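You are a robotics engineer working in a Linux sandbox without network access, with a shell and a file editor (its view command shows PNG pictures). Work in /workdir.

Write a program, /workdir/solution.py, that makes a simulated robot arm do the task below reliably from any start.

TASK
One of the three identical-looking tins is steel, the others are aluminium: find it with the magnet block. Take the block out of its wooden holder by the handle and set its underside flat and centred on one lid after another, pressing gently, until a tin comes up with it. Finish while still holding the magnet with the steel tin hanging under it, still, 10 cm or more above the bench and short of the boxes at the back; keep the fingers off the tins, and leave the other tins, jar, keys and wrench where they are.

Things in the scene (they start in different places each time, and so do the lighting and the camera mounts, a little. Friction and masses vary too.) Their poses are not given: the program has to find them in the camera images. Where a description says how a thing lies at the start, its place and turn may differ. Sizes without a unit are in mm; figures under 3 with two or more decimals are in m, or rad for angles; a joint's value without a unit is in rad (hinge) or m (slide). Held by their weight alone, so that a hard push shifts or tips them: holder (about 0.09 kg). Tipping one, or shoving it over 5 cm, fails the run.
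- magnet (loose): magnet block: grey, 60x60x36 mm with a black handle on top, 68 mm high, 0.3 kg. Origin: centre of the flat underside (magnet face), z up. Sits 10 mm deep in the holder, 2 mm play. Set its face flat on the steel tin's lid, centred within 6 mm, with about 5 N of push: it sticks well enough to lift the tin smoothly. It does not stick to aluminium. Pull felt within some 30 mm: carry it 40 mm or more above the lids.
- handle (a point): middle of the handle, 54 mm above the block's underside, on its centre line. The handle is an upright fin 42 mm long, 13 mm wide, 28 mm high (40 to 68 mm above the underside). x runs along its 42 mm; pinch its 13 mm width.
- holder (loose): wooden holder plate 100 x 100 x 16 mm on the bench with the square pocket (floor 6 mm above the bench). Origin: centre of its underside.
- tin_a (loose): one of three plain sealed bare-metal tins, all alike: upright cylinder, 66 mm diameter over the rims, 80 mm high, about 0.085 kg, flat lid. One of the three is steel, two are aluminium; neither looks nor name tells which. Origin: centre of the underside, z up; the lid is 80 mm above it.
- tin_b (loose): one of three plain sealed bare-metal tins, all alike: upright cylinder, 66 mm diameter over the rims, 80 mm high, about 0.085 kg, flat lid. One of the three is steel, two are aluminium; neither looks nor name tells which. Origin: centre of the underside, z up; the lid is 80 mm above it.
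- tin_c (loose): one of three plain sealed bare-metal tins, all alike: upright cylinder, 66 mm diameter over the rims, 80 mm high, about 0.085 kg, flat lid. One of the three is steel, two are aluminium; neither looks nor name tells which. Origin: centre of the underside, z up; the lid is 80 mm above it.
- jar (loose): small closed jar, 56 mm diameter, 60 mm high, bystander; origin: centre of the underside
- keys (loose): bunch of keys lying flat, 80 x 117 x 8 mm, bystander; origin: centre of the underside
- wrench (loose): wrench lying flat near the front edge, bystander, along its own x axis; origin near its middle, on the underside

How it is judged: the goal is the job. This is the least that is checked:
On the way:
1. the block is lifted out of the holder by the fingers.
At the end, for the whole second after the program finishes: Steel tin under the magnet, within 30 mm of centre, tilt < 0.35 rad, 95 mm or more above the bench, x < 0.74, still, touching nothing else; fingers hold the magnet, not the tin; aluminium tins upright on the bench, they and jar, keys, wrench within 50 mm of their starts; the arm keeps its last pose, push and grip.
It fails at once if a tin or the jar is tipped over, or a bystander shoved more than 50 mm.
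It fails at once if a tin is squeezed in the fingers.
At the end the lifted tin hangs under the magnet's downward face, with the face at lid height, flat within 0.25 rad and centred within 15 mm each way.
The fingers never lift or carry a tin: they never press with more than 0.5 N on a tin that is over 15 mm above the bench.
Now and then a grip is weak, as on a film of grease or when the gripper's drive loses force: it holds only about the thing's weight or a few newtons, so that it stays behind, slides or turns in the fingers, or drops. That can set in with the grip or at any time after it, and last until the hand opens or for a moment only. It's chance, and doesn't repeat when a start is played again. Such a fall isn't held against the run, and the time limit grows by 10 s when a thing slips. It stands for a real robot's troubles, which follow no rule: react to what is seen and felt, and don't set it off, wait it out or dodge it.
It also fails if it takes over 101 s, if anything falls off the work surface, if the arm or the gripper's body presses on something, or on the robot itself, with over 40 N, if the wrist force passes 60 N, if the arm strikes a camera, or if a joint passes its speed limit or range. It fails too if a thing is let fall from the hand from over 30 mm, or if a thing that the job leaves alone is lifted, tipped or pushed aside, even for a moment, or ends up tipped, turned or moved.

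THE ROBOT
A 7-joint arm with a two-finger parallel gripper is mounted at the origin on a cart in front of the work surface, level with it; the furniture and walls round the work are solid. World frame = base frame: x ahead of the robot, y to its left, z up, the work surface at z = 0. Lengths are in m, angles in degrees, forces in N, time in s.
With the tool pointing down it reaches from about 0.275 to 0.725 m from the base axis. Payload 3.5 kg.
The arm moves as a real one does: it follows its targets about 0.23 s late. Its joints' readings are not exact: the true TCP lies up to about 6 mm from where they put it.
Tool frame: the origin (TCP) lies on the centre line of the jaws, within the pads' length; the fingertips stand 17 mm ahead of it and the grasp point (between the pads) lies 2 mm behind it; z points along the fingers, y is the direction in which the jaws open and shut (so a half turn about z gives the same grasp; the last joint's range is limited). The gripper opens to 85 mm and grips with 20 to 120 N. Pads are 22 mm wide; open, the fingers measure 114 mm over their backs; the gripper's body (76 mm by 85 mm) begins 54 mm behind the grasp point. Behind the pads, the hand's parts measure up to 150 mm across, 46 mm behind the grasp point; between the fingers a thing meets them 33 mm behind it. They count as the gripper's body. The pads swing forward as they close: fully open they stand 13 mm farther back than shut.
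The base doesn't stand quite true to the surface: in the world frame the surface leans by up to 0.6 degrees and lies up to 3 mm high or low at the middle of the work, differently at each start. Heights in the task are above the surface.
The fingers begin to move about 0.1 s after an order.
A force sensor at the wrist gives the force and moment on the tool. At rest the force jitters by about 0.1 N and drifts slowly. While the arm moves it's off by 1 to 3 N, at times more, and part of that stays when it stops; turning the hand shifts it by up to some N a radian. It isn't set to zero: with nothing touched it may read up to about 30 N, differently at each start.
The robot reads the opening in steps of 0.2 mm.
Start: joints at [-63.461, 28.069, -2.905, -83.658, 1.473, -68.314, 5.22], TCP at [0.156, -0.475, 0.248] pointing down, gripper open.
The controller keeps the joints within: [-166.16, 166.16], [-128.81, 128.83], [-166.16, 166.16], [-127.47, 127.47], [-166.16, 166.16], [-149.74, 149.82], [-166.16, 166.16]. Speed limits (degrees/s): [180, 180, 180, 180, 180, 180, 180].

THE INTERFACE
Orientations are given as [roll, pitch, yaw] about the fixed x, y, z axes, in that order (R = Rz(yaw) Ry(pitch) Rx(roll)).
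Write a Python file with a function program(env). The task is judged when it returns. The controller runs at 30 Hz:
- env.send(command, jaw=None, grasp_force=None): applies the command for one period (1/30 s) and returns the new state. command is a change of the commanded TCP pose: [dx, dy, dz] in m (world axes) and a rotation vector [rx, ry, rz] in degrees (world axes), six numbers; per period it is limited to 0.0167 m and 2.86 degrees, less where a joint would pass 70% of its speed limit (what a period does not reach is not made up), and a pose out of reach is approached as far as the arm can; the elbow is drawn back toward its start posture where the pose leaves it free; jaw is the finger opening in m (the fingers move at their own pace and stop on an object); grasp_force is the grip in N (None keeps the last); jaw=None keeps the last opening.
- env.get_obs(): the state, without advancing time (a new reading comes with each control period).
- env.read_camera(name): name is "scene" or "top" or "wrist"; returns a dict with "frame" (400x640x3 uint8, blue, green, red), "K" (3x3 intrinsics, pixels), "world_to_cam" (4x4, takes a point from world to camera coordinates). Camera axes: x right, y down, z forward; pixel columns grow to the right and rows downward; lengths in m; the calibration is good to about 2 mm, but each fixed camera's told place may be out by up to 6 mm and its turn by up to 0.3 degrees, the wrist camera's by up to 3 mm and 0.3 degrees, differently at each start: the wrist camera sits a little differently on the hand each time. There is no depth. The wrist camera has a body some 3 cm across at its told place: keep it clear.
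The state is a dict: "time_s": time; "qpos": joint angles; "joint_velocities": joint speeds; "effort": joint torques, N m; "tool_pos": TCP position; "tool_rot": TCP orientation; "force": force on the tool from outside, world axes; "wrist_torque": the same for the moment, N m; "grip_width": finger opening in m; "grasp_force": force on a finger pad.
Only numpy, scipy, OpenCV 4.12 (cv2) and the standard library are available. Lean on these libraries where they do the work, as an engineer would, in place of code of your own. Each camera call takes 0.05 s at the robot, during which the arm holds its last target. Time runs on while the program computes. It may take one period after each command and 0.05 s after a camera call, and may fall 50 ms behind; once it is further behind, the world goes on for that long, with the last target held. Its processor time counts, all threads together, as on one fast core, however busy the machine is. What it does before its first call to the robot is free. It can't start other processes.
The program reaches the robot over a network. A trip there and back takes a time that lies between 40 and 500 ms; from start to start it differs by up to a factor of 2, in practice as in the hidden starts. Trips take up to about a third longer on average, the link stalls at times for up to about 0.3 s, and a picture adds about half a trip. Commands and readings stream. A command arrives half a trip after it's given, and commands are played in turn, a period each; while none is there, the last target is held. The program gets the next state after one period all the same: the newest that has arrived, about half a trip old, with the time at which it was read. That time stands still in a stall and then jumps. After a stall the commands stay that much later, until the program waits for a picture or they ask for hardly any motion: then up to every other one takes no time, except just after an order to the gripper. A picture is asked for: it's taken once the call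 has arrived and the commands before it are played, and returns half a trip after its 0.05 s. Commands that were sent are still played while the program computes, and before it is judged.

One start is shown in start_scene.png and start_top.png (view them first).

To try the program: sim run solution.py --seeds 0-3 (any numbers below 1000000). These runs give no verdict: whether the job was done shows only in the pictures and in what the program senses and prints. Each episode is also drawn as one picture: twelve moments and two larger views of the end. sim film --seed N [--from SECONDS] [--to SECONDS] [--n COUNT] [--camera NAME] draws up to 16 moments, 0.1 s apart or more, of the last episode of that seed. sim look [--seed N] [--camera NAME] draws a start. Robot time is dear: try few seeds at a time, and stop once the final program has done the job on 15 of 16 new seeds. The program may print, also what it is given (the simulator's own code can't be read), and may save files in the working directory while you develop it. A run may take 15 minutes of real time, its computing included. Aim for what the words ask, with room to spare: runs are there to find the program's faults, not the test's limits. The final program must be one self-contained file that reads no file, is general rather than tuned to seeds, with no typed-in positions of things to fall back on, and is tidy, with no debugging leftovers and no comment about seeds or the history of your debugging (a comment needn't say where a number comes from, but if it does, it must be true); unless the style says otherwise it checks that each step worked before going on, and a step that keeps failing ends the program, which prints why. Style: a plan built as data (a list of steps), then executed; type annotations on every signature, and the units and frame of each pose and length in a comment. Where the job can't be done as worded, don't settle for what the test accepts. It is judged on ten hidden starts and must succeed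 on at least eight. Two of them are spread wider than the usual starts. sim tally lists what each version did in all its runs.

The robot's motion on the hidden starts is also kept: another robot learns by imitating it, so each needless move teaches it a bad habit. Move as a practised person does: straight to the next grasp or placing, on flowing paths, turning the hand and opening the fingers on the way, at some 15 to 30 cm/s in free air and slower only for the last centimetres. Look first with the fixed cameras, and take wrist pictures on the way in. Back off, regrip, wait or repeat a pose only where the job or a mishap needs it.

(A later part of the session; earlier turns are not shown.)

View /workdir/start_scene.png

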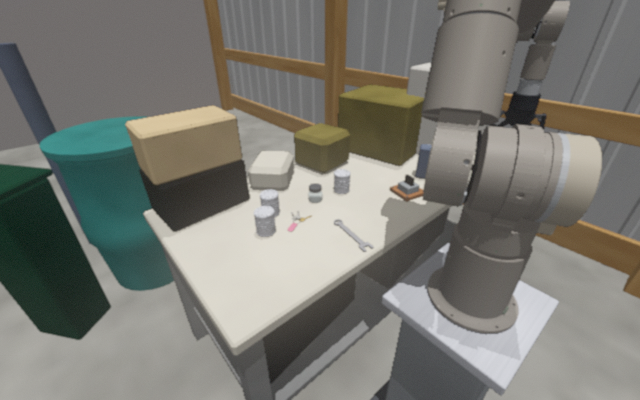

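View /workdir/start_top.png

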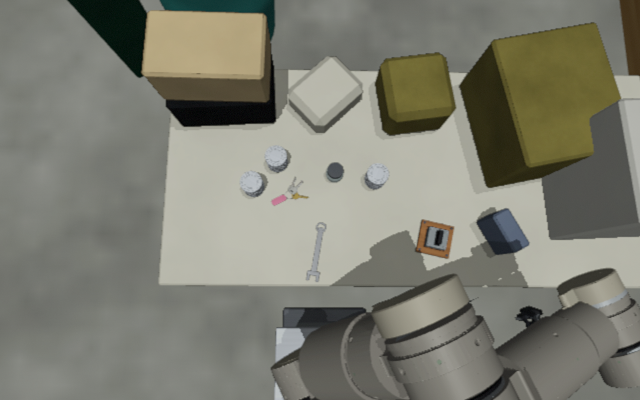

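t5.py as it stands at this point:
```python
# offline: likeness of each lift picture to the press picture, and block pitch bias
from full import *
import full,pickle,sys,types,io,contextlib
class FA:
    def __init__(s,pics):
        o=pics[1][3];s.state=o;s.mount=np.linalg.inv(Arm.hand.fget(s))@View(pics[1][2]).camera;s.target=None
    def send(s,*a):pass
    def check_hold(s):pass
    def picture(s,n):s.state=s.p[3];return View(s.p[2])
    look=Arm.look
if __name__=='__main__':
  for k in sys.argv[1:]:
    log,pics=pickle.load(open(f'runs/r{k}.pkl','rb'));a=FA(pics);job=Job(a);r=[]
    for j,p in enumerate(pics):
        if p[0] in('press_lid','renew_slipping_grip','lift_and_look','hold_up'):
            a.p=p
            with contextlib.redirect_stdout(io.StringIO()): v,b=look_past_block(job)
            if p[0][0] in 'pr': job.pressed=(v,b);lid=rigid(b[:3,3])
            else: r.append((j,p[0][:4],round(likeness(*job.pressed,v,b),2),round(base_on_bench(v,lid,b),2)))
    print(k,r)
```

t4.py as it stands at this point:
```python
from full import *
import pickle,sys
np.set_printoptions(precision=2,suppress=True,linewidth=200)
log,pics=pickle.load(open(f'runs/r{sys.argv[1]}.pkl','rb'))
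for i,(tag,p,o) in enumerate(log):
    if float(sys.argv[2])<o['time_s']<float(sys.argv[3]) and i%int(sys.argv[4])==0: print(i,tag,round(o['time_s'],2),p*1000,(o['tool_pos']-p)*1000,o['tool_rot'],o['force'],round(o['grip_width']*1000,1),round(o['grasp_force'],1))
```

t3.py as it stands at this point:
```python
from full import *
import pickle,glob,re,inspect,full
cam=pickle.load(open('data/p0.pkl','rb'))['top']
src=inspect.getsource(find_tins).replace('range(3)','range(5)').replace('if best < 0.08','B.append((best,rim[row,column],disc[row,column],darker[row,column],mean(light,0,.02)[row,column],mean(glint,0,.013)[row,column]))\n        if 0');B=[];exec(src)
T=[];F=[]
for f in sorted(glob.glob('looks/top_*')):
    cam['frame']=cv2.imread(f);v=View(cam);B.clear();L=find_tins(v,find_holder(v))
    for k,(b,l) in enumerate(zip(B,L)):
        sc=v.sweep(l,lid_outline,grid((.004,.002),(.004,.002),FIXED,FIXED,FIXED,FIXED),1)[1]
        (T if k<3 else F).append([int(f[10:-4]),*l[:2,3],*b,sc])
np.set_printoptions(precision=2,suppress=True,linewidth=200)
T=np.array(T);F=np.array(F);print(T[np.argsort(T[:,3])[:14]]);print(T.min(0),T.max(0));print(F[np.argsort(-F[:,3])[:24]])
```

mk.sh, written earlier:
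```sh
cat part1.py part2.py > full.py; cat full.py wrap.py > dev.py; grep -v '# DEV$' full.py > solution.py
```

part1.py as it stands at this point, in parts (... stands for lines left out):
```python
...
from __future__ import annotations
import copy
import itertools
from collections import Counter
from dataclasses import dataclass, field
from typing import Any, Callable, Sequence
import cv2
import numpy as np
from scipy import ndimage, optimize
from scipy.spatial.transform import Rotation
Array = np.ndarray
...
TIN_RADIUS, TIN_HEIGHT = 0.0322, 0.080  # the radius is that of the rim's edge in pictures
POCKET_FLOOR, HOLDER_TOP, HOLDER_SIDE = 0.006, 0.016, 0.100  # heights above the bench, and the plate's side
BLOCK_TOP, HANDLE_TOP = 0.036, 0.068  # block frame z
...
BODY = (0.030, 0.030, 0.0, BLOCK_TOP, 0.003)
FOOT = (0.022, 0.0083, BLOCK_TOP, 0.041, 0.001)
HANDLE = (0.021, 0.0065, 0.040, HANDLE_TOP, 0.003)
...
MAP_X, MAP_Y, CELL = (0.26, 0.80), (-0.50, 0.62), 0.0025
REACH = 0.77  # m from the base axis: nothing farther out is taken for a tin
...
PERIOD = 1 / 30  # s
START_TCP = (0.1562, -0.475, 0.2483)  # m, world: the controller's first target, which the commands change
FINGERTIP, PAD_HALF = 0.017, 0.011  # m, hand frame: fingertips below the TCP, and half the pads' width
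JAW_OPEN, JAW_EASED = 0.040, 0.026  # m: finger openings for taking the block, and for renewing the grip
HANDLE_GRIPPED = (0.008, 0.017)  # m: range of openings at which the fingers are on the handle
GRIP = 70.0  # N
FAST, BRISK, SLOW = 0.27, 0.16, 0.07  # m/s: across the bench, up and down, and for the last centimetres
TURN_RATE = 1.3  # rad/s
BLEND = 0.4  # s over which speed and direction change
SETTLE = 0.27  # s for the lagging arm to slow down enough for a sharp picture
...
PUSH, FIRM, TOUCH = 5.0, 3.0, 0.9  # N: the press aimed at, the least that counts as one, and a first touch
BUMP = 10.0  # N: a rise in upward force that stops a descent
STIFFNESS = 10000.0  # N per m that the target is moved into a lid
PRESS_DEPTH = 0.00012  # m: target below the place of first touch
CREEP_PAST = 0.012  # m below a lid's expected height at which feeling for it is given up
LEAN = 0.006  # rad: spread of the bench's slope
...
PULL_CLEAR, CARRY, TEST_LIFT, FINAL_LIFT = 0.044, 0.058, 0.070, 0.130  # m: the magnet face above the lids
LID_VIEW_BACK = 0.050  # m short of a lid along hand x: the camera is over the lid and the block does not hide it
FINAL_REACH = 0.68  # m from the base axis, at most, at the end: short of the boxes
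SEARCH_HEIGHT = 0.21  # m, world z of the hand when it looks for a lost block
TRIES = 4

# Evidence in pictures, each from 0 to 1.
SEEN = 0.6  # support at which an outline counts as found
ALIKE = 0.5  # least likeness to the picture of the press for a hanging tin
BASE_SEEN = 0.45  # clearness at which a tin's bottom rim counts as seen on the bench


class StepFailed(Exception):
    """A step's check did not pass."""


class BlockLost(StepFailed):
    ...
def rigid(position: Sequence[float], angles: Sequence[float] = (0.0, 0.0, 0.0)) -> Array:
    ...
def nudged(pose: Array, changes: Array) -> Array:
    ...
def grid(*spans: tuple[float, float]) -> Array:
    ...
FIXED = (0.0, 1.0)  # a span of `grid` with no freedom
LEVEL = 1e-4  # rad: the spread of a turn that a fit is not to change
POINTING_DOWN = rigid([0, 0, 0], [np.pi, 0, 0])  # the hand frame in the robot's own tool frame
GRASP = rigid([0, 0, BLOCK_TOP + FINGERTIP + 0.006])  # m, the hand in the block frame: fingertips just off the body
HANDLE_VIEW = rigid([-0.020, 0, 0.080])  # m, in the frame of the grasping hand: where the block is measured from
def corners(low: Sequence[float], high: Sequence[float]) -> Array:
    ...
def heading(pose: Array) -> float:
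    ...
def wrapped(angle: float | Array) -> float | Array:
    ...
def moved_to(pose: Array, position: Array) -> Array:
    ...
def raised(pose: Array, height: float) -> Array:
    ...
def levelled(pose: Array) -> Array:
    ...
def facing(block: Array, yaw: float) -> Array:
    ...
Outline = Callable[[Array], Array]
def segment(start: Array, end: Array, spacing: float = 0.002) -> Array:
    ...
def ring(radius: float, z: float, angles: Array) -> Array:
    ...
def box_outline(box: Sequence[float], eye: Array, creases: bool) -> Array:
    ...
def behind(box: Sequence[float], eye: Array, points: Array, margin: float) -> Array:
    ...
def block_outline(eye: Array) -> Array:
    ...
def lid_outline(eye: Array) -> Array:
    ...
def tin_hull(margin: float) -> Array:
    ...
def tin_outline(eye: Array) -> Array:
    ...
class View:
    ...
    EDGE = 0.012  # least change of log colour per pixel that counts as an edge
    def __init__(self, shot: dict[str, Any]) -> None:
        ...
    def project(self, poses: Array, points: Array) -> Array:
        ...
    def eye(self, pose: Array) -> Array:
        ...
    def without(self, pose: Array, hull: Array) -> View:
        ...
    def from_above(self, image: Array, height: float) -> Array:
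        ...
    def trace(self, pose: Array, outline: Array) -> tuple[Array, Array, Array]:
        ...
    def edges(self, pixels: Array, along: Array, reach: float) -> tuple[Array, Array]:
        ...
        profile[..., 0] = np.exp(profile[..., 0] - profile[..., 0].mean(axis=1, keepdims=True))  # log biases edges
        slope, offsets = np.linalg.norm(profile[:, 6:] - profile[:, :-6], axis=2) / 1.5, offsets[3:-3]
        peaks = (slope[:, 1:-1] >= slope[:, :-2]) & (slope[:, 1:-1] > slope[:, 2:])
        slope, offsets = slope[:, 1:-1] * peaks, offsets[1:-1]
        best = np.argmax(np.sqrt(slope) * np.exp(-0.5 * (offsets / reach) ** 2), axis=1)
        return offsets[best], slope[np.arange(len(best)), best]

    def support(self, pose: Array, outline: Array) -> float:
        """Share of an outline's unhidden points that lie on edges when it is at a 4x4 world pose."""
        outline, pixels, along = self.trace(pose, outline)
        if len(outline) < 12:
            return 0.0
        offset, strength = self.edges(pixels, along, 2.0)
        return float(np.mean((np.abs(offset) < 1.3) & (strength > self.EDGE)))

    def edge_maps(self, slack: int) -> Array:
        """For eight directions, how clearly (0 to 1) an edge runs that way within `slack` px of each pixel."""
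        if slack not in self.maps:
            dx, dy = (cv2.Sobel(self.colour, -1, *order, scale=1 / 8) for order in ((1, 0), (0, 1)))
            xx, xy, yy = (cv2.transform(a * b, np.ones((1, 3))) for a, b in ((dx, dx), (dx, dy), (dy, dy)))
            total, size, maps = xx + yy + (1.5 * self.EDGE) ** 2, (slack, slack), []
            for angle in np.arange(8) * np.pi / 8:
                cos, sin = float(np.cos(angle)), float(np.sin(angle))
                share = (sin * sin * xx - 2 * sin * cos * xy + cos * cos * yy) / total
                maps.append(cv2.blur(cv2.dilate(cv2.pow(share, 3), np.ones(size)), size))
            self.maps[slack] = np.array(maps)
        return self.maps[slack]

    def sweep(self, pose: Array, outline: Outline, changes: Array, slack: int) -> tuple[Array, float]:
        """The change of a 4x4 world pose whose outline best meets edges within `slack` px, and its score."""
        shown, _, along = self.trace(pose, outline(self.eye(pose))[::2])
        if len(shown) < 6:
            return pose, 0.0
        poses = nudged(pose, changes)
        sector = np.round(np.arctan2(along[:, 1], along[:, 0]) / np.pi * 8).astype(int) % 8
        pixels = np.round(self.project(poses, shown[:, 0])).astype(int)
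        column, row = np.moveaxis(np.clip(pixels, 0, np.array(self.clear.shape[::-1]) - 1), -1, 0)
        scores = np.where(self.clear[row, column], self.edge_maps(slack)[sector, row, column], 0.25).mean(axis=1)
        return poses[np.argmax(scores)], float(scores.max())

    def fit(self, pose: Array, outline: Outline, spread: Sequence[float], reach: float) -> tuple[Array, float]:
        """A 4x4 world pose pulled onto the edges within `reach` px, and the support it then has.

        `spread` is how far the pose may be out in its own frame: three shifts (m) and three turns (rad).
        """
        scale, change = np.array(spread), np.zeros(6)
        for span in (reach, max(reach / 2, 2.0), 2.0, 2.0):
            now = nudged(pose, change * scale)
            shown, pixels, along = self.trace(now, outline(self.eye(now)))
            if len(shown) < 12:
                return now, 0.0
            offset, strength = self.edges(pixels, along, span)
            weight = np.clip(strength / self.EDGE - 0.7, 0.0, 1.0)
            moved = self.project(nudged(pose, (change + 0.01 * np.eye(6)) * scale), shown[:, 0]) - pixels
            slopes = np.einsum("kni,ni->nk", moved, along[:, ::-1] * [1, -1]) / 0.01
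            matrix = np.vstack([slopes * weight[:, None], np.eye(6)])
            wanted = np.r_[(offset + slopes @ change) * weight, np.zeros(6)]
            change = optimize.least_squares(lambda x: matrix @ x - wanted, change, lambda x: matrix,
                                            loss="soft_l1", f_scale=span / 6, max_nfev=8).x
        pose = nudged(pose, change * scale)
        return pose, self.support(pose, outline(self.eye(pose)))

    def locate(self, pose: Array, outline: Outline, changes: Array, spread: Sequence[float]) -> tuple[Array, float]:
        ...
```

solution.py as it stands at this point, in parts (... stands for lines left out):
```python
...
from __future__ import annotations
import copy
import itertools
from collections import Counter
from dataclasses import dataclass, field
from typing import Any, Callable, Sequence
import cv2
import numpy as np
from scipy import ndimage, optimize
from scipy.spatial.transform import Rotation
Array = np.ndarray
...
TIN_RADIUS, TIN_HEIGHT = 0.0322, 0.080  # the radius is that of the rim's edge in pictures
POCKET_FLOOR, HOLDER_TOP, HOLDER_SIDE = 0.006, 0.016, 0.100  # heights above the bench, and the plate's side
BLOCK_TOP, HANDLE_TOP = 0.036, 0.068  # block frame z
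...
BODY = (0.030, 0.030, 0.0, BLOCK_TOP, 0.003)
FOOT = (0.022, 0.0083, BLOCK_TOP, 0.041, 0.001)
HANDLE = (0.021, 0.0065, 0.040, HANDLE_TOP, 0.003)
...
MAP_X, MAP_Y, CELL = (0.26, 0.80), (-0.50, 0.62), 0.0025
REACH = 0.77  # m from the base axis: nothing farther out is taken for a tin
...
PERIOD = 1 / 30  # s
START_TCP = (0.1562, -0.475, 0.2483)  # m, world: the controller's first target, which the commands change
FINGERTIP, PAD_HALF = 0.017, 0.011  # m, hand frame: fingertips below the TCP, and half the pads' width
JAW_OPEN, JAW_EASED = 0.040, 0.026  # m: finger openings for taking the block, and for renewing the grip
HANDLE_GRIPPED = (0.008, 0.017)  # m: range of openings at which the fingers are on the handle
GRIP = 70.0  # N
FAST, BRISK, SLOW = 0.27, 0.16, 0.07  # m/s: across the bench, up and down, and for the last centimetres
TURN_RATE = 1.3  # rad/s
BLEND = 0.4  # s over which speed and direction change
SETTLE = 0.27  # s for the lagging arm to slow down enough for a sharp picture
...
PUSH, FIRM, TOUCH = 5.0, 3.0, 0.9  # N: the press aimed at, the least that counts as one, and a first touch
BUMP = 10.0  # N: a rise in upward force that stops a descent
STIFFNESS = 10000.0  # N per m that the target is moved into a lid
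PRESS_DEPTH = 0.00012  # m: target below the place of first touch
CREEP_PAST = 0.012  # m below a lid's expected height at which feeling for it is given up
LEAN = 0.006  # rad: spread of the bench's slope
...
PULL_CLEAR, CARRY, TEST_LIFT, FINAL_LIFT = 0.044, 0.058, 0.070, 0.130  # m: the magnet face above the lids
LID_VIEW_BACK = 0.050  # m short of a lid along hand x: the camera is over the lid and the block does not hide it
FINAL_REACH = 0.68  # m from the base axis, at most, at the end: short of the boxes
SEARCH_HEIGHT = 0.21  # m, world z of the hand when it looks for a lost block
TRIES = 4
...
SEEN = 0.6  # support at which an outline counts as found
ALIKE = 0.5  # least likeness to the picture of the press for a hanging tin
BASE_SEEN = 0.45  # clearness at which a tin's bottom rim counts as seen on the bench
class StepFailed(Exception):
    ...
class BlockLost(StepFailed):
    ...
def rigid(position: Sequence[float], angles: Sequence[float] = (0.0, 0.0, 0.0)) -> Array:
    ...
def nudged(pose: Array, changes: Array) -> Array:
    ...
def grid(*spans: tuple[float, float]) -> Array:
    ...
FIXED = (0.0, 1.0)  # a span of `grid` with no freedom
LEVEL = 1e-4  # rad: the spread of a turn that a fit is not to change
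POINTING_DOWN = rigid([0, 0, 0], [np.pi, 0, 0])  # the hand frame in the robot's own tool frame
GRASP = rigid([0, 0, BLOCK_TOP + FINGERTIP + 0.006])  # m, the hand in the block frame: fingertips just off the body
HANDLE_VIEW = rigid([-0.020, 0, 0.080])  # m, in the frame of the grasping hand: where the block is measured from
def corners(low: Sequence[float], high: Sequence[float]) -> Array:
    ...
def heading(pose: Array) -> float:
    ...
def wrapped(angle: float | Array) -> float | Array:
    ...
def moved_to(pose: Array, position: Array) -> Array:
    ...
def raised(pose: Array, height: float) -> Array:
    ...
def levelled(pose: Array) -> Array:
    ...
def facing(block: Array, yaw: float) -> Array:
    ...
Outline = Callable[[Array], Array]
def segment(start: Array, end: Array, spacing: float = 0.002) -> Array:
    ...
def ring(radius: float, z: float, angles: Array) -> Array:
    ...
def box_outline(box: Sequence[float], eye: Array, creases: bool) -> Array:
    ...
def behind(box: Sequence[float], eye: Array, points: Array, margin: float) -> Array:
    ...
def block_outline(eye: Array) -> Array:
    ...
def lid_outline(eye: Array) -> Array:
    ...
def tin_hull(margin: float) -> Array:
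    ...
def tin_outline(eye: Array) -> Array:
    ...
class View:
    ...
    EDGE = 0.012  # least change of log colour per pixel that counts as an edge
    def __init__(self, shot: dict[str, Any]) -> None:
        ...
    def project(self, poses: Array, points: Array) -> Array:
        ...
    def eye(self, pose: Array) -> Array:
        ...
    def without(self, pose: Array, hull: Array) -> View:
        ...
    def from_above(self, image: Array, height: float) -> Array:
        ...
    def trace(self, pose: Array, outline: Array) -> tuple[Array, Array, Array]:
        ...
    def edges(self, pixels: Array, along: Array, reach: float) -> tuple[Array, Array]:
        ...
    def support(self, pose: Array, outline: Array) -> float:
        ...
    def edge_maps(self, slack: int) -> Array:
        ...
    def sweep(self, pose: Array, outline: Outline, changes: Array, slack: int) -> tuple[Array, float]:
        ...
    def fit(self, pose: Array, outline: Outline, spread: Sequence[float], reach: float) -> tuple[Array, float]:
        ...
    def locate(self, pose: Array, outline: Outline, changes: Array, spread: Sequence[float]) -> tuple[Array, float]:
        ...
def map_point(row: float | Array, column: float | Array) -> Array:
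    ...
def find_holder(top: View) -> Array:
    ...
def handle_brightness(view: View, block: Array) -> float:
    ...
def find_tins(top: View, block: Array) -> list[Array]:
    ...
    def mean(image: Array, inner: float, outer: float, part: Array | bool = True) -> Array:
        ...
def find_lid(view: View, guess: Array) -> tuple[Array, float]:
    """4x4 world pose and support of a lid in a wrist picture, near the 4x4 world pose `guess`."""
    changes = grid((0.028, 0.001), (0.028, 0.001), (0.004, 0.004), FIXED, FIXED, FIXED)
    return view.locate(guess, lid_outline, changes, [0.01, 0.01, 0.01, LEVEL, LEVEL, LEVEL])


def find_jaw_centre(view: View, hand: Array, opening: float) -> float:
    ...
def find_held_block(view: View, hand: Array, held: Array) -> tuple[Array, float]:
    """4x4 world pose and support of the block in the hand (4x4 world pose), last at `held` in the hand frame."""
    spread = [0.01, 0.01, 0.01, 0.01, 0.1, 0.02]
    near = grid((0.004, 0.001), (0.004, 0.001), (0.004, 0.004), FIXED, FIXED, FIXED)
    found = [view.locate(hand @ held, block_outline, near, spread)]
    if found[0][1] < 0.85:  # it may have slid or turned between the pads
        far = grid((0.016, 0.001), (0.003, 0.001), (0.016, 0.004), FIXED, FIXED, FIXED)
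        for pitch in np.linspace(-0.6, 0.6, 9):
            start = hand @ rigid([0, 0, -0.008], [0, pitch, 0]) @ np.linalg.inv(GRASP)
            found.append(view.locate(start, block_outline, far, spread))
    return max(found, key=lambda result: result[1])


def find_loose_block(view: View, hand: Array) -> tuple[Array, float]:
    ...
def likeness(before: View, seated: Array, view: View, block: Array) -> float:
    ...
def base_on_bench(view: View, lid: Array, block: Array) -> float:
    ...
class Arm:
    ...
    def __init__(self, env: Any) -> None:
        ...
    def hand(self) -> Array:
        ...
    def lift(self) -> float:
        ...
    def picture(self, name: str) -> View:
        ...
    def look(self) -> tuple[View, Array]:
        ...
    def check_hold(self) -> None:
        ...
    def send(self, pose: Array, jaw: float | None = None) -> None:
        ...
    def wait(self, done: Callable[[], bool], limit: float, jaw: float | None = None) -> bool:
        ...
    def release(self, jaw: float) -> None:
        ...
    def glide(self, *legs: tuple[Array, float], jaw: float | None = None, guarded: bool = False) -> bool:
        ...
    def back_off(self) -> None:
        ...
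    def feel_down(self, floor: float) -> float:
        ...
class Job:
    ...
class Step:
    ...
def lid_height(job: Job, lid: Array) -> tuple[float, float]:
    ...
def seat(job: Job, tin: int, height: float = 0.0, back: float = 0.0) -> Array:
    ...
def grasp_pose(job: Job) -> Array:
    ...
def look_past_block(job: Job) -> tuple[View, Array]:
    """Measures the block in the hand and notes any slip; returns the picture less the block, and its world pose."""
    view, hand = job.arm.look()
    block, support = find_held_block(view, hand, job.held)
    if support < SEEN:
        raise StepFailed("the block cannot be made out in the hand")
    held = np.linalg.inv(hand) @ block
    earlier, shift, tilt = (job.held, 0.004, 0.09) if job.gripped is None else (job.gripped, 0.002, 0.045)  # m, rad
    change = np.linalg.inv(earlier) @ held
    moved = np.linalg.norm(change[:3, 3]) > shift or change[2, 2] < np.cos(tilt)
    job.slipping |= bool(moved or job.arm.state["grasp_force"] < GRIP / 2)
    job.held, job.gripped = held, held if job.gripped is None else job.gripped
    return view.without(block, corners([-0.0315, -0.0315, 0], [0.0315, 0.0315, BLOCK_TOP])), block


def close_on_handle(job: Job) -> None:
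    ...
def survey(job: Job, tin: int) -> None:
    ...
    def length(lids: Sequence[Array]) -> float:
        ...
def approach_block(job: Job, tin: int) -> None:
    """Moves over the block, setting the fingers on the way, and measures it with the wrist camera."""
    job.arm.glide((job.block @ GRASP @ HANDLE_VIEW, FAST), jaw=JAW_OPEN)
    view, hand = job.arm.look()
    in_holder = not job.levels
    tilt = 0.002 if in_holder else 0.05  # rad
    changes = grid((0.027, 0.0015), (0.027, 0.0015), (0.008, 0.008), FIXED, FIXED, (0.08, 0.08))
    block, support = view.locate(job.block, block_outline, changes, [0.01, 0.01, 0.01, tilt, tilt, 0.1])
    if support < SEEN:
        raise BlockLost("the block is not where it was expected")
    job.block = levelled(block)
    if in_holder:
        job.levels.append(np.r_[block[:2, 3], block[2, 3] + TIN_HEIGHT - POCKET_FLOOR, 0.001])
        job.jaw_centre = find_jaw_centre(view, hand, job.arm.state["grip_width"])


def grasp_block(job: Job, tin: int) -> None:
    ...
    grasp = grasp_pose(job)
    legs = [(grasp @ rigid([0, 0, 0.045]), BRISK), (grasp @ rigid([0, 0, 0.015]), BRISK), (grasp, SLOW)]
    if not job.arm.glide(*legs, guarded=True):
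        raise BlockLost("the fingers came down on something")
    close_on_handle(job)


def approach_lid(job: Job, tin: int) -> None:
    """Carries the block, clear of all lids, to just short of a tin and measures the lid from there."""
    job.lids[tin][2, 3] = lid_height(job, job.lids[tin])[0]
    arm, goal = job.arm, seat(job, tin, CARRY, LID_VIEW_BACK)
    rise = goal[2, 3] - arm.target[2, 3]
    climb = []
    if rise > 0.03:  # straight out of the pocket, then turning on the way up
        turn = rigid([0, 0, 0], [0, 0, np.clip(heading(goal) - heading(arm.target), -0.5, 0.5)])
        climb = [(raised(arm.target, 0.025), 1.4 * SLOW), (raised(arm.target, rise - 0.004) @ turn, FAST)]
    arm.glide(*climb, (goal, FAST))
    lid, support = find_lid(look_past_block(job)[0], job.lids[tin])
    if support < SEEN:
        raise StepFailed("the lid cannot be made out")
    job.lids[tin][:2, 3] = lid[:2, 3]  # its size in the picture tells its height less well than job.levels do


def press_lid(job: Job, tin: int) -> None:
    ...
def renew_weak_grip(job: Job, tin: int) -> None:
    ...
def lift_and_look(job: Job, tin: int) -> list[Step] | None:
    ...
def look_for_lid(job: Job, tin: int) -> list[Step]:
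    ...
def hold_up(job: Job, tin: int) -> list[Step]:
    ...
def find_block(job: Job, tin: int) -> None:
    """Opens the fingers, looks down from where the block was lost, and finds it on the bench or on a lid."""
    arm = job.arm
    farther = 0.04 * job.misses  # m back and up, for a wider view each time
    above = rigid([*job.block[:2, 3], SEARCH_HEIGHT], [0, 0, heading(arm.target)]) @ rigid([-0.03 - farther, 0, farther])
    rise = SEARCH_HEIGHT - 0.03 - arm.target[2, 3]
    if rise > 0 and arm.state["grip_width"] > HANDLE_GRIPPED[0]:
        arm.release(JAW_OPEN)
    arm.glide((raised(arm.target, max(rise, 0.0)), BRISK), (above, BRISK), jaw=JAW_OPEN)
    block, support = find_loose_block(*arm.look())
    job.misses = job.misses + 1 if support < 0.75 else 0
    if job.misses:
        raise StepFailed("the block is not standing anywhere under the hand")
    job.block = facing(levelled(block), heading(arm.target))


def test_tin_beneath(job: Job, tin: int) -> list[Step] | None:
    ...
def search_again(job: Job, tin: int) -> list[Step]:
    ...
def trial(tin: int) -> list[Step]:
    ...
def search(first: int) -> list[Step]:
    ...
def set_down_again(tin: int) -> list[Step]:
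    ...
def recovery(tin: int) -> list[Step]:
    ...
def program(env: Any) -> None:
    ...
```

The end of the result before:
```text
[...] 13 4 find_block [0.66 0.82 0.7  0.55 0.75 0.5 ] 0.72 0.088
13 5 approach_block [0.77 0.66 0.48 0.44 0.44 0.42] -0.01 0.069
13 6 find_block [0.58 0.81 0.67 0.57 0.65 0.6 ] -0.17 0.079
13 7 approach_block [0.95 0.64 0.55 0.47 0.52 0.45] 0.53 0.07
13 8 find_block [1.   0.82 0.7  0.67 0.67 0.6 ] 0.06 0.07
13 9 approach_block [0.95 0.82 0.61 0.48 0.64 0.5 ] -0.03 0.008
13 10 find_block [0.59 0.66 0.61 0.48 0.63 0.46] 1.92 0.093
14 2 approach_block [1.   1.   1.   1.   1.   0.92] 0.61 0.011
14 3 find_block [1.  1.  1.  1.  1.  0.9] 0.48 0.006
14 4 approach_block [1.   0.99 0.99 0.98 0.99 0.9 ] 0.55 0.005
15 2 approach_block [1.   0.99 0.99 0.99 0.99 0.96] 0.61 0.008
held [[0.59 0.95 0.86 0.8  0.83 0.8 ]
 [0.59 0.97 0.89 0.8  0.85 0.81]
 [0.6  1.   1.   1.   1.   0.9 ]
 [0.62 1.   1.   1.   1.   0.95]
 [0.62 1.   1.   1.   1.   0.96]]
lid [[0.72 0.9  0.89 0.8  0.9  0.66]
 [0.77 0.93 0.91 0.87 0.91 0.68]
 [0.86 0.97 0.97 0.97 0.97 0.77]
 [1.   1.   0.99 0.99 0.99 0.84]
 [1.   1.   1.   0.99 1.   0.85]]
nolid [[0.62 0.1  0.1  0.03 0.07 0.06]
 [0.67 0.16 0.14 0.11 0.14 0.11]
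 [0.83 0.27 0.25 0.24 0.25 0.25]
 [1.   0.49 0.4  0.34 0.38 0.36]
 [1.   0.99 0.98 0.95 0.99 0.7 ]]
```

```bash
cd /workdir; python3 - <<'E'
s=open('part1.py').read()
def rep(a,b):
    global s
    assert a in s,a
    s=s.replace(a,b)
def cut(a,b,new):
    global s
    i=s.index(a);j=s.index(b,i);s=s[:i]+new+s[j:]
cut("    def support(","    def edge_maps","")
cut("        shown, _, along = self.trace(pose, outline(self.eye(pose))[::2])","        poses = nudged",'''        shown, _, along = self.trace(pose, outline(self.eye(pose))[::2])
        if len(shown) < 6:
            return pose, 0.0
''')
rep('''best meets edges within `slack` px, and its score."""''','''best meets edges within `slack` px, and its support.

        Support runs from 0 to 1: how clearly, on average, the unhidden outline lies on edges that run its way.
        """''')
rep('''        pose = nudged(pose, change * scale)
        return pose, self.support(pose, outline(self.eye(pose)))''','''        return self.sweep(pose=nudged(pose, change * scale), outline=outline, changes=np.zeros((1, 6)), slack=3)''')
rep("SEEN = 0.6  # support at which an outline counts as found","SEEN, SURE = 0.5, 0.76  # support at which an expected outline counts as found, and an unexpected one\n".rstrip('\n'))
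rep("BASE_SEEN = 0.45  # clearness at","BASE_SEEN = 0.45  # support at")
open('part1.py','w').write(s)
s=open('part2.py').read()
rep("found[0][1] < 0.85","found[0][1] < SURE")
rep("if support < 0.75 else","if support < SURE else")
rep('''    if support < SEEN:
        raise BlockLost''','''    if support < (SEEN if in_holder else SURE):
        raise BlockLost''')
rep("grid((0.028, 0.001), (0.028, 0.001), (0.004, 0.004)","grid((0.036, 0.0012), (0.036, 0.0012), (0.004, 0.004)")
rep("def approach_lid(job: Job, tin: int) -> None:","def approach_lid(job: Job, tin: int) -> list[Step] | None:")
rep('''        raise StepFailed("the lid cannot be made out")
''','''        print(f"The lid of tin {tin + 1} cannot be made out: trying the others first.")
        return search(tin + 1)
''')
rep("less well than job.levels do\n","less well than job.levels do\n    return None\n")
rep("support < .9: print","support < .8: print")
open('part2.py','w').write(s)
E
sh mk.sh; sim run dev.py --seeds 100-105
```

```text
seed 100: ran (31.76 s, 0.3 s of it while the program computed)
  peaks (forces smoothed over 0.04 s; joint_speed as a share of its limit): {'wrist_N': 9.62, 'joint_speed': 0.35}
  printed:
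    block [ 0.476 -0.155  0.006] lids [ 0.582 -0.06 ] [0.558 0.142] [0.56  0.277] trip 0.16
    block [ 481.2 -149.3    9. ] [ -0.    1.5 -31.9] 0.96
    lid [594.2 -59.2  78.3] 0.85
    contact 0.43 doubt 3.1 push 5.8 peak 5.9 12.5
    alike 0.06 base 0.9
    Tin 1 stayed on the bench.
    lid [566.5 150.4  83.1] 0.85
    contact -0.01 doubt 3.2 push 6.4 peak 6.4 20.5
    alike 0.03 base 0.91
    Tin 2 stayed on the bench.
    lid [569.1 285.7  83.6] 0.85
    contact -0.03 doubt 2.1 push 4.7 peak 4.9 27.3
    alike 0.99 base 0.1
    final alike 0.98 support 0.9 off [-0.3  0.3] at [0.569 0.286 0.212]
    Tin 3 is the steel one; it hangs under the magnet.
    saved 19
seed 101: ran (31.8 s, 0.43 s of it while the program computed)
  peaks (forces smoothed over 0.04 s; joint_speed as a share of its limit): {'wrist_N': 6.3, 'joint_speed': 0.37}
  printed:
    block [ 0.495 -0.29   0.006] lids [ 0.41  -0.148] [ 0.582 -0.018] [0.628 0.195] trip 0.15
    block [ 494.3 -296.4    8.9] [-0.2  0.7  5.9] 0.97
    lid [ 415.7 -157.5   83.2] 0.75
    contact -0.47 doubt 3.2 push 5.9 peak 5.9 12.5
    alike 0.05 base 0.76
    Tin 1 stayed on the bench.
    lid [590.3 -23.6  84.2] 0.77
    contact 1.36 doubt 3.3 push 4.9 peak 4.9 19.2
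    alike 0.15 base 0.75
    Tin 2 stayed on the bench.
    lid [638.2 195.6  84.9] 0.77
    contact -0.78 doubt 2.8 push 4.1 peak 4.4 27.3
    alike 0.98 base 0.07
    final alike 0.97 support 0.88 off [-0.4 -2.7] at [0.638 0.196 0.212]
    Tin 3 is the steel one; it hangs under the magnet.
    saved 18
seed 102: ran (30.53 s, 0.48 s of it while the program computed)
  peaks (forces smoothed over 0.04 s; joint_speed as a share of its limit): {'wrist_N': 6.9, 'joint_speed': 0.32}
  printed:
    block [ 0.41  -0.358  0.006] lids [ 0.51  -0.035] [0.5   0.095] [0.545 0.32 ] trip 0.18
    block [ 406.  -368.9    2.9] [ -0.    1.2 -14.4] 0.96
    lid [512.2 -39.7  78.4] 0.85
    contact 1.91 doubt 4.9 push 6.4 peak 6.4 12.8
    alike 0.02 base 0.9
    Tin 1 stayed on the bench.
    lid [503.   93.6  79.3] 0.86
    contact 0.53 doubt 2.1 push 5.7 peak 5.7 18.8
    alike -0.04 base 0.9
    Tin 2 stayed on the bench.
    lid [546.1 319.2  81. ] 0.85
    contact 0.72 doubt 2.6 push 7.1 peak 7.1 26.0
    alike 0.98 base 0.12
    final alike 0.98 support 0.87 off [-0.1  0. ] at [0.546 0.319 0.21 ]
    Tin 3 is the steel one; it hangs under the magnet.
    saved 17
seed 103: ran (24.63 s, 0.38 s of it while the program computed)
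  peaks (forces smoothed over 0.04 s; joint_speed as a share of its limit): {'wrist_N': 9.89, 'joint_speed': 0.33}
  printed:
    block [ 0.506 -0.18   0.006] lids [0.548 0.032] [0.425 0.088] [0.592 0.32 ] trip 0.18
    block [ 508.1 -199.     6. ] [-0.2  0.8 24.1] 0.91
    lid [555.6  16.1  73.7] 0.78
    contact 1.4 doubt 3.7 push 5.1 peak 5.1 12.0
    alike 0.11 base 0.76
    Tin 1 stayed on the bench.
    lid [433.1  73.2  81. ] 0.82
    contact -0.65 doubt 2.4 push 7.3 peak 7.3 20.2
    alike 0.99 base 0.16
    final alike 0.98 support 0.81 off [ 0.2 -0.8] at [0.433 0.073 0.209]
    Tin 2 is the steel one; it hangs under the magnet.
    saved 16
seed 104: ran (25.38 s, 0.24 s of it while the program computed)
  peaks (forces smoothed over 0.04 s; joint_speed as a share of its limit): {'wrist_N': 10.29, 'joint_speed': 0.35}
  printed:
    block [ 0.545 -0.288  0.006] lids [ 0.612 -0.083] [0.582 0.045] [0.522 0.28 ] trip 0.26
    block [ 554.  -295.6    7.6] [ -0.    0.2 -26.2] 0.95
    lid [626.2 -89.5  83.5] 0.76
    held [ -1.1   0.5 -59.7] [-0.4  1.9 -0.2] 0.79 False 70.49005508422852
    contact 1.2 doubt 3.7 push 5.3 peak 5.3 13.3
    alike 0.19 base 0.69
    Tin 1 stayed on the bench.
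    lid [597.9  41.3  84.4] 0.76
    contact 0.6 doubt 2.3 push 6.5 peak 6.5 20.6
    alike 0.98 base 0.08
    final alike 0.98 support 0.8 off [1.7 0.3] at [0.598 0.041 0.212]
    Tin 2 is the steel one; it hangs under the magnet.
    saved 20
seed 105: ran (17.12 s, 0.21 s of it while the program computed)
  peaks (forces smoothed over 0.04 s; joint_speed as a share of its limit): {'wrist_N': 7.76, 'joint_speed': 0.34}
  printed:
    block [ 0.456 -0.355  0.006] lids [ 0.502 -0.15 ] [0.645 0.162] [0.525 0.215] trip 0.19
    block [ 454.8 -372.9   12.9] [-0.1  1.2  3.5] 0.95
    lid [ 508.3 -165.    88.6] 0.79
    contact 0.13 doubt 3.7 push 7.2 peak 7.2 12.5
    alike 0.98 base 0.1
    final alike 0.97 support 0.81 off [-0.5 -3.8] at [ 0.508 -0.165  0.215]
    Tin 1 is the steel one; it hangs under the magnet.
    saved 21
seed 100 drawn, picture: /workdir/pics/film_26_100.png
seed 101 drawn, picture: /workdir/pics/film_26_101.png
seed 102 drawn, picture: /workdir/pics/film_26_102.png
seed 103 drawn, picture: /workdir/pics/film_26_103.png
seed 104 drawn, picture: /workdir/pics/film_26_104.png
seed 105 drawn, picture: /workdir/pics/film_26_105.png
6 run
```

```bash
cd /workdir; cat > t9.py <<'E'
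from t5 import *
np.set_printoptions(precision=2,suppress=True,linewidth=200)
ims=[]
for k in sys.argv[1:]:
    log,pics=pickle.load(open(f'runs/r{k}.pkl','rb'));a=FA(pics);job=Job(a)
    for j,p in enumerate(pics):
        a.p=p
        if p[0] in('approach_lid','press_lid','hold_up'):
            with contextlib.redirect_stdout(io.StringIO()): v,b=look_past_block(job)
            h=a.look()[1]
            if p[0]=='approach_lid':
                l,s=find_lid(v,rigid((b@[.05,0,-.058,1])[:3]));lag=(h[:3,3]-log[p[4]-1][1])*1000;yl=np.degrees(heading(h));va=v;continue
            b=levelled(b);t,s=v.locate(b,tin_outline,grid((.012,.001),(.012,.001),FIXED,FIXED,FIXED,FIXED),[.005,.005,.001,LEVEL,LEVEL,LEVEL])
            print(k,p[0][:5],'off',(np.linalg.inv(b)@t)[:2,3]*1000,round(s,2),'lid-block',(np.linalg.inv(b)@l)[:2,3]*1000,'lag',lag,round(np.degrees(heading(h))-yl,1))
            if p[0]=='hold_up':
                f=cv2.resize(v.frame[130:240,260:420],None,fx=4,fy=4,interpolation=cv2.INTER_CUBIC)
                for q in v.trace(b,tin_outline(v.eye(b)))[1]:cv2.circle(f,tuple(np.round((q-[260,130]+.5)*4).astype(int)),1,(0,0,255),-1)
                ims.append(f)
while len(ims)%3:ims.append(ims[0]*0)
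cv2.imwrite('m.png',np.vstack([np.hstack(ims[i:i+3]) for i in range(0,len(ims),3)]))
E
python3 t9.py 16 17 18 19 20 21
```

View /workdir/m.png

View /workdir/pics/film_26_101.png

```text
16 press off [-1.22 -1.6 ] 0.77 lid-block [-1.47 -0.81] lag [-0.01 -2.88  0.76] 0.4
16 press off [ 0.07 -1.02] 0.79 lid-block [-0.03  0.61] lag [2.2  0.03 0.83] -0.0
16 hold_ off [ 0.23 -0.7 ] 0.82 lid-block [-0.14 -0.17] lag [2.2  0.03 0.83] 0.0
17 press off [-1.25 -0.25] 0.9 lid-block [-0.09  0.47] lag [-0.36 -2.72  0.59] 0.4
17 press off [-0.83 -0.38] 0.9 lid-block [0.11 0.08] lag [ 0.94 -1.95  0.75] -0.2
17 press off [-0.04  0.17] 0.88 lid-block [-0.2   0.15] lag [-0.27 -2.67  0.03] -0.0
17 hold_ off [-0.06  0.01] 0.87 lid-block [-0.02 -0.38] lag [-0.27 -2.67  0.03] 0.0
18 press off [-1.66 -1.19] 0.81 lid-block [0.36 0.44] lag [ 2.14 -1.78  2.71] 0.3
18 press off [-1.58 -1.09] 0.81 lid-block [-0.46 -1.1 ] lag [-1.93 -1.12 -0.37] -0.0
18 press off [-0.61 -1.29] 0.78 lid-block [-1.13 -0.49] lag [-0.21 -2.83  0.38] -0.0
18 hold_ off [-0.48 -2.66] 0.88 lid-block [-1.43 -0.98] lag [-0.21 -2.83  0.38] -0.0
19 press off [-0.64  1.15] 0.9 lid-block [-0.07  0.39] lag [-0.65 -0.71  1.56] 0.7
19 press off [-1.56  0.65] 0.91 lid-block [-0.11  0.32] lag [ 1.01 -1.99  0.85] 0.0
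19 press off [-0.22  0.33] 0.89 lid-block [-0.17  0.09] lag [ 0.28 -1.98  0.22] -0.0
19 hold_ off [-0.27  0.24] 0.9 lid-block [-0.02 -0.2 ] lag [ 0.28 -1.98  0.22] -0.0
20 press off [ 0.02 -0.14] 0.7 lid-block [-0.26  0.43] lag [ 0.16 -1.65  2.5 ] 0.6
20 press off [1.78 0.21] 0.68 lid-block [0.02 0.32] lag [ 0.98 -1.47  0.29] 0.2
20 hold_ off [1.74 0.27] 0.8 lid-block [ 0.02 -0.09] lag [ 0.98 -1.47  0.29] 0.2
21 press off [-0.47 -3.23] 0.78 lid-block [0.12 0.53] lag [ 0.16 -2.84  2.25] 0.4
21 hold_ off [ 1.36 -1.68] 0.84 lid-block [0.05 0.16] lag [ 0.16 -2.84  2.25] 0.4
```

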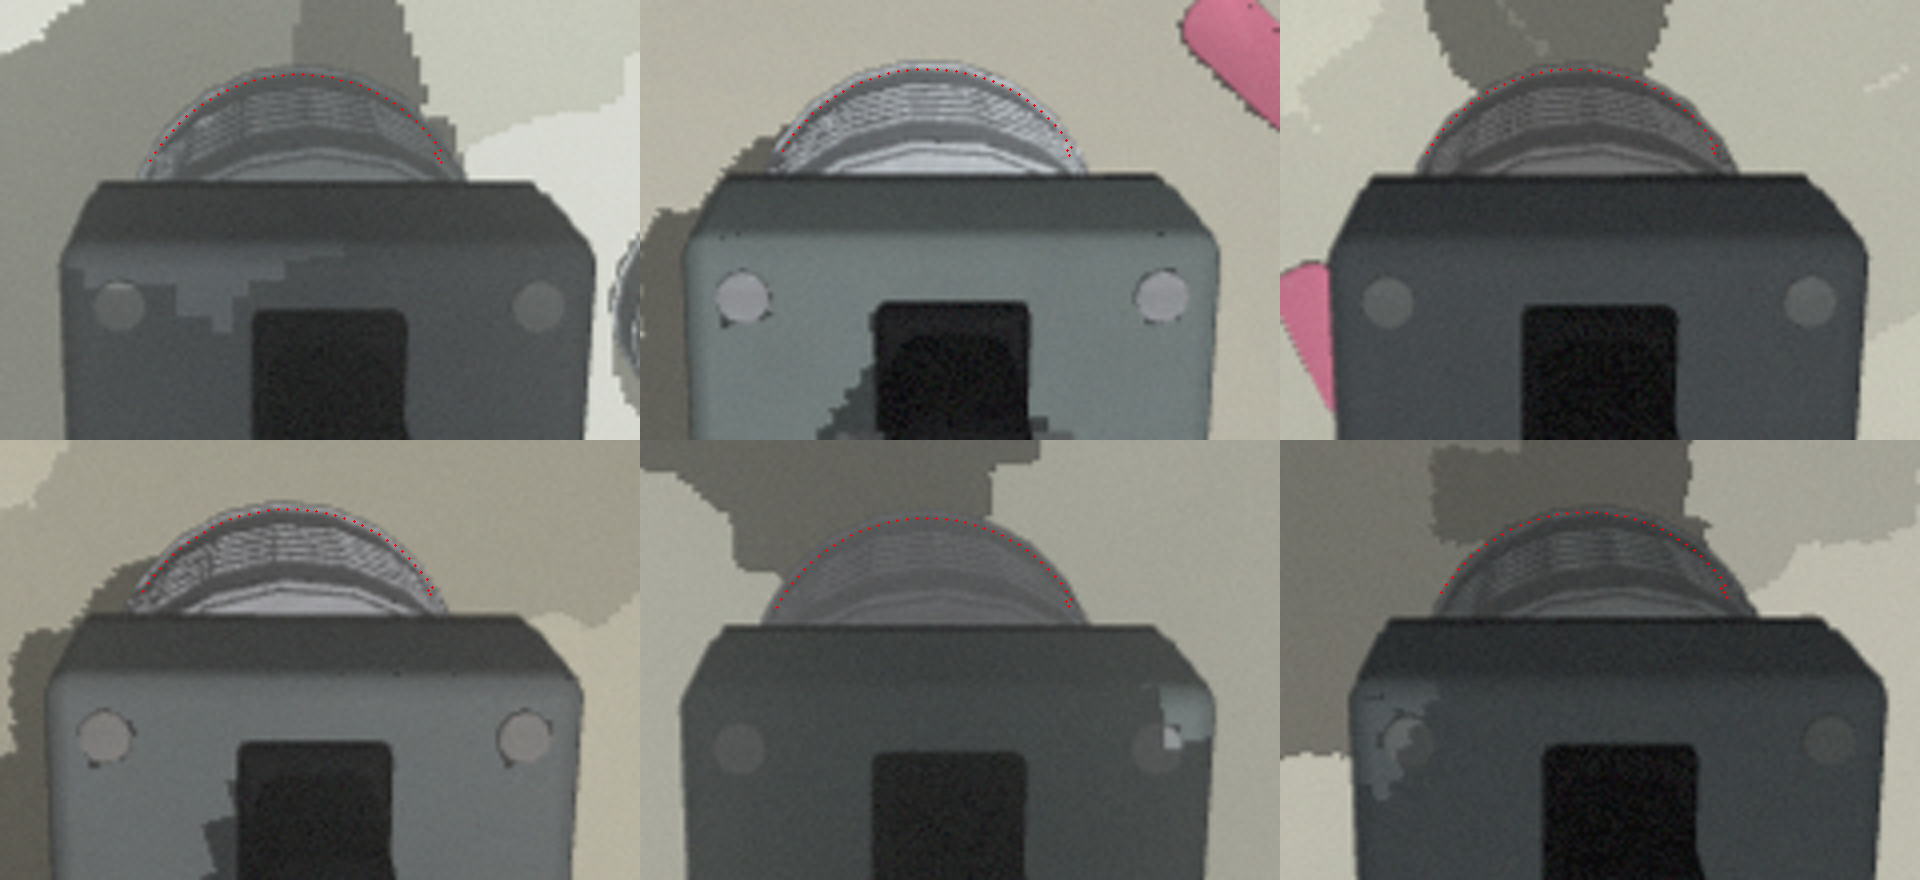

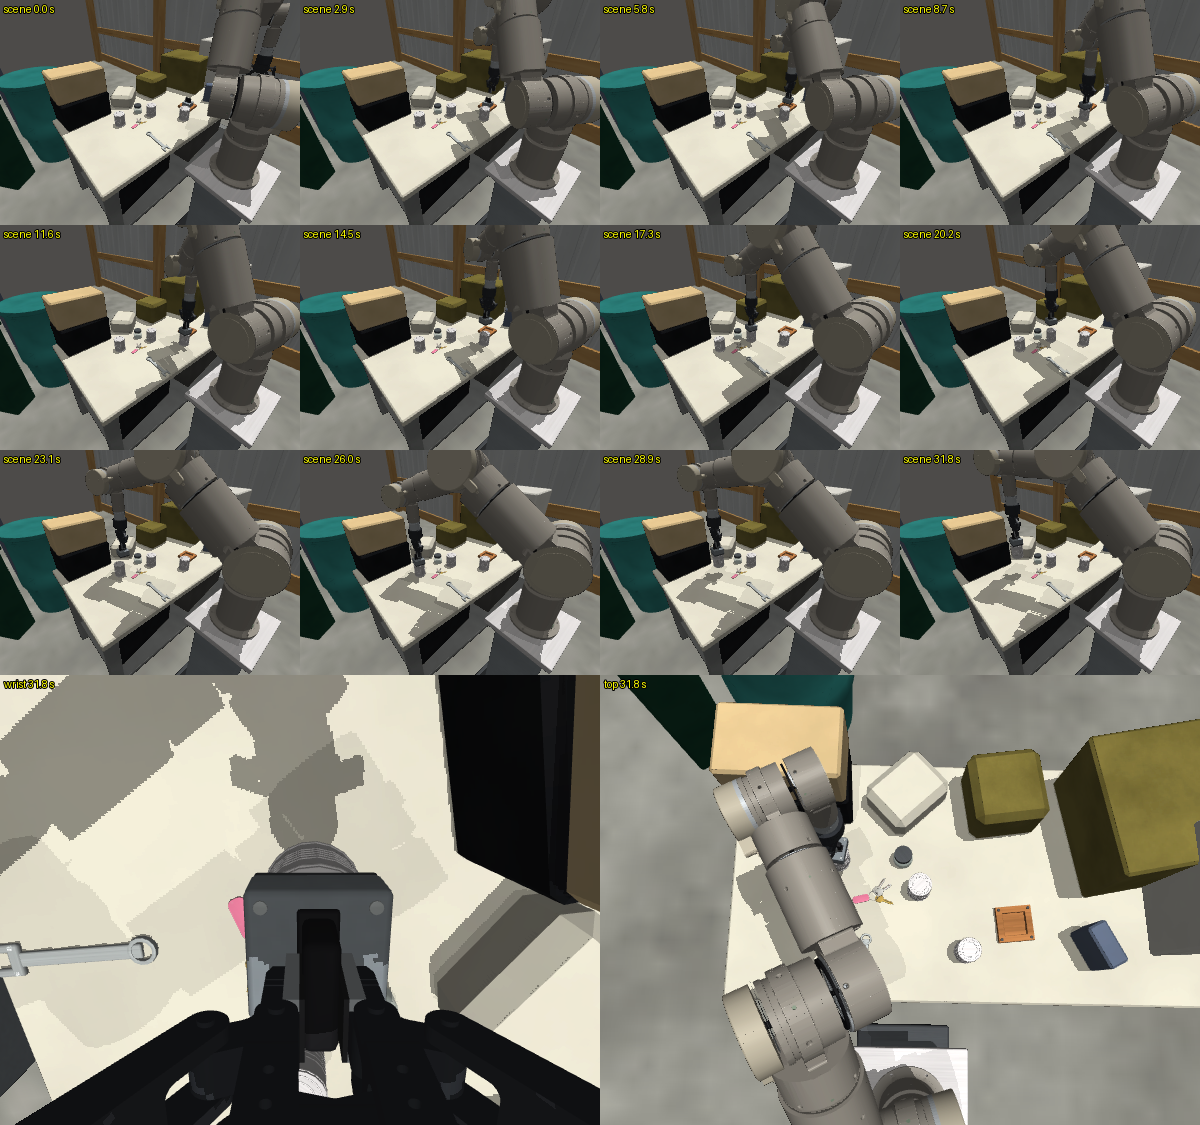

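```bash
cd /workdir; python3 t4.py 13 10.5 15.2 10 | cut -c1-110; cat dev.py - > f_r.py <<'E'
_survey=survey
def survey(job,tin):
    _survey(job,tin); job.lids.sort(key=lambda l:-l[0,3])
E
sim run f_r.py --seeds 31; for s in $(seq 200 259); do f=$(sim look --seed $s --camera top | awk '{print $2}'); mv $f looks/top_$s.png; done; python3 t3.py | cut -c1-140 | head -24
```

```text
240 approach_block 10.66 [ 780.23 -199.37  208.31] [-72.26  16.27   0.53] [-179.97    0.71  111.3 ] [-12.94  -
250 find_block 11.41 [ 779.92 -199.48  208.32] [-55.8   11.93 -11.58] [-178.84   -0.51  113.06] [-14.27  -5.27
260 find_block 11.72 [ 746.78 -211.94  209.61] [-22.64  24.14 -12.11] [-178.84   -0.43  113.09] [-14.51  -5.85
270 find_block 12.11 [ 736.73 -215.72  210.  ] [-30.18  20.11  -7.58] [-179.11    0.22  113.96] [-14.53  -4.66
280 approach_block 13.47 [ 733.74 -217.48  210.15] [-52.57  13.38  -9.71] [-178.95   -0.36  113.15] [-14.38  -
290 approach_block 13.82 [ 678.48 -250.13  212.88] [  1.81  45.91 -12.67] [-178.93   -0.43  112.78] [-13.95  -
300 approach_block 14.17 [ 616.47 -286.76  215.95] [ 31.61  64.25 -13.35] [-177.84   -1.08   99.93] [-14.34  -
310 approach_block 14.47 [ 606.25 -292.8   216.45] [-15.51  34.84 -10.17] [-175.86   -2.12   78.23] [-13.9   -
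seed 31: ran (33.58 s, 0.36 s of it while the program computed)
  peaks (forces smoothed over 0.04 s; joint_speed as a share of its limit): {'wrist_N': 8.56, 'joint_speed': 0.33}
  printed:
    block [ 0.566 -0.347  0.006] lids [ 0.57 -0.12] [0.495 0.133] [0.7   0.182] trip 0.14
    block [ 562.6 -358.1    9.5] [-0.1  0.6 -2.8] 0.96
    lid [702.2 179.4  87.8] 0.81
    contact 3.88 doubt 7.0 push 5.3 peak 5.3 13.0
    alike 0.17 base 0.88
    Tin 1 stayed on the bench.
    lid [ 572.8 -127.9   86.2] 0.83
    contact -0.1 doubt 2.1 push 4.3 peak 4.7 20.8
    alike 0.1 base 0.84
    Tin 2 stayed on the bench.
    lid [498.3 132.9  85.7] 0.85
    contact -1.47 doubt 2.7 push 6.1 peak 6.1 29.2
    alike 0.93 base 0.25
    final alike 0.91 support 0.88 off [2.3 0.6] at [0.499 0.133 0.213]
    Tin 3 is the steel one; it hangs under the magnet.
    saved 22
seed 31 drawn, picture: /workdir/pics/film_27_31.png
1 run
[[ 24.     0.62   0.26   0.16   0.16   0.02   0.    -0.01   0.03   0.29]
 [ 32.     0.65   0.26   0.2    0.2    0.     0.    -0.01   0.04   0.3 ]
 [ 33.     0.57   0.18   0.2    0.14   0.26   0.     0.04   0.04   0.44]
 [ 15.     0.52   0.06   0.23   0.21   0.07   0.     0.     0.     0.4 ]
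 [ 33.     0.45   0.37   0.24   0.2    0.17   0.     0.04   0.02   0.51]
 [243.     0.65   0.2    0.24   0.22   0.1    0.    -0.01   0.05   0.51]
 [  4.     0.56   0.4    0.25   0.17   0.31   0.    -0.     0.04   0.43]
 [  6.     0.5    0.33   0.26   0.24   0.08   0.    -0.     0.03   0.36]
 [  6.     0.55   0.06   0.26   0.24   0.1    0.    -0.     0.01   0.32]
 [ 24.     0.44  -0.09   0.27   0.26   0.05   0.    -0.    -0.     0.41]
 [ 28.     0.54   0.46   0.28   0.15   0.5    0.     0.04   0.02   0.57]
 [ 33.     0.61  -0.08   0.28   0.22   0.26   0.     0.04   0.06   0.36]
 [219.     0.45   0.2    0.29   0.21   0.3    0.     0.01   0.     0.4 ]
 [ 32.     0.51   0.29   0.29   0.28   0.04   0.    -0.01   0.03   0.34]]
[ 0.    0.38 -0.17  0.16  0.13  0.    0.   -0.28 -0.    0.29] [259.     0.71   0.46   0.61   0.39   0.95   0.     0.35   0.09   0.88]
[[  9.     0.69   0.19   0.11   0.11   0.02   0.    -0.26   0.02   0.25]
 [207.     0.66  -0.02   0.11   0.12   0.76   1.    -0.65   0.07   0.58]
 [216.     0.7    0.16   0.1    0.08   0.08   0.    -0.09   0.12   0.23]
 [215.     0.7    0.23   0.09   0.07   0.08   0.    -0.13   0.04   0.23]
 [230.     0.71   0.17   0.09   0.07   0.07   0.    -0.11   0.15   0.22]
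 [206.     0.67   0.19   0.09   0.07   0.08   0.    -0.04   0.03   0.22]
 [223.     0.65   0.21   0.08   0.06   0.08   0.    -0.04   0.04   0.3 ]
 [ 41.     0.66   0.2    0.08   0.07   0.04   0.    -0.05   0.02   0.2 ]
 [241.     0.67   0.22   0.08   0.07   0.07   0.    -0.29   0.13   0.25]
```

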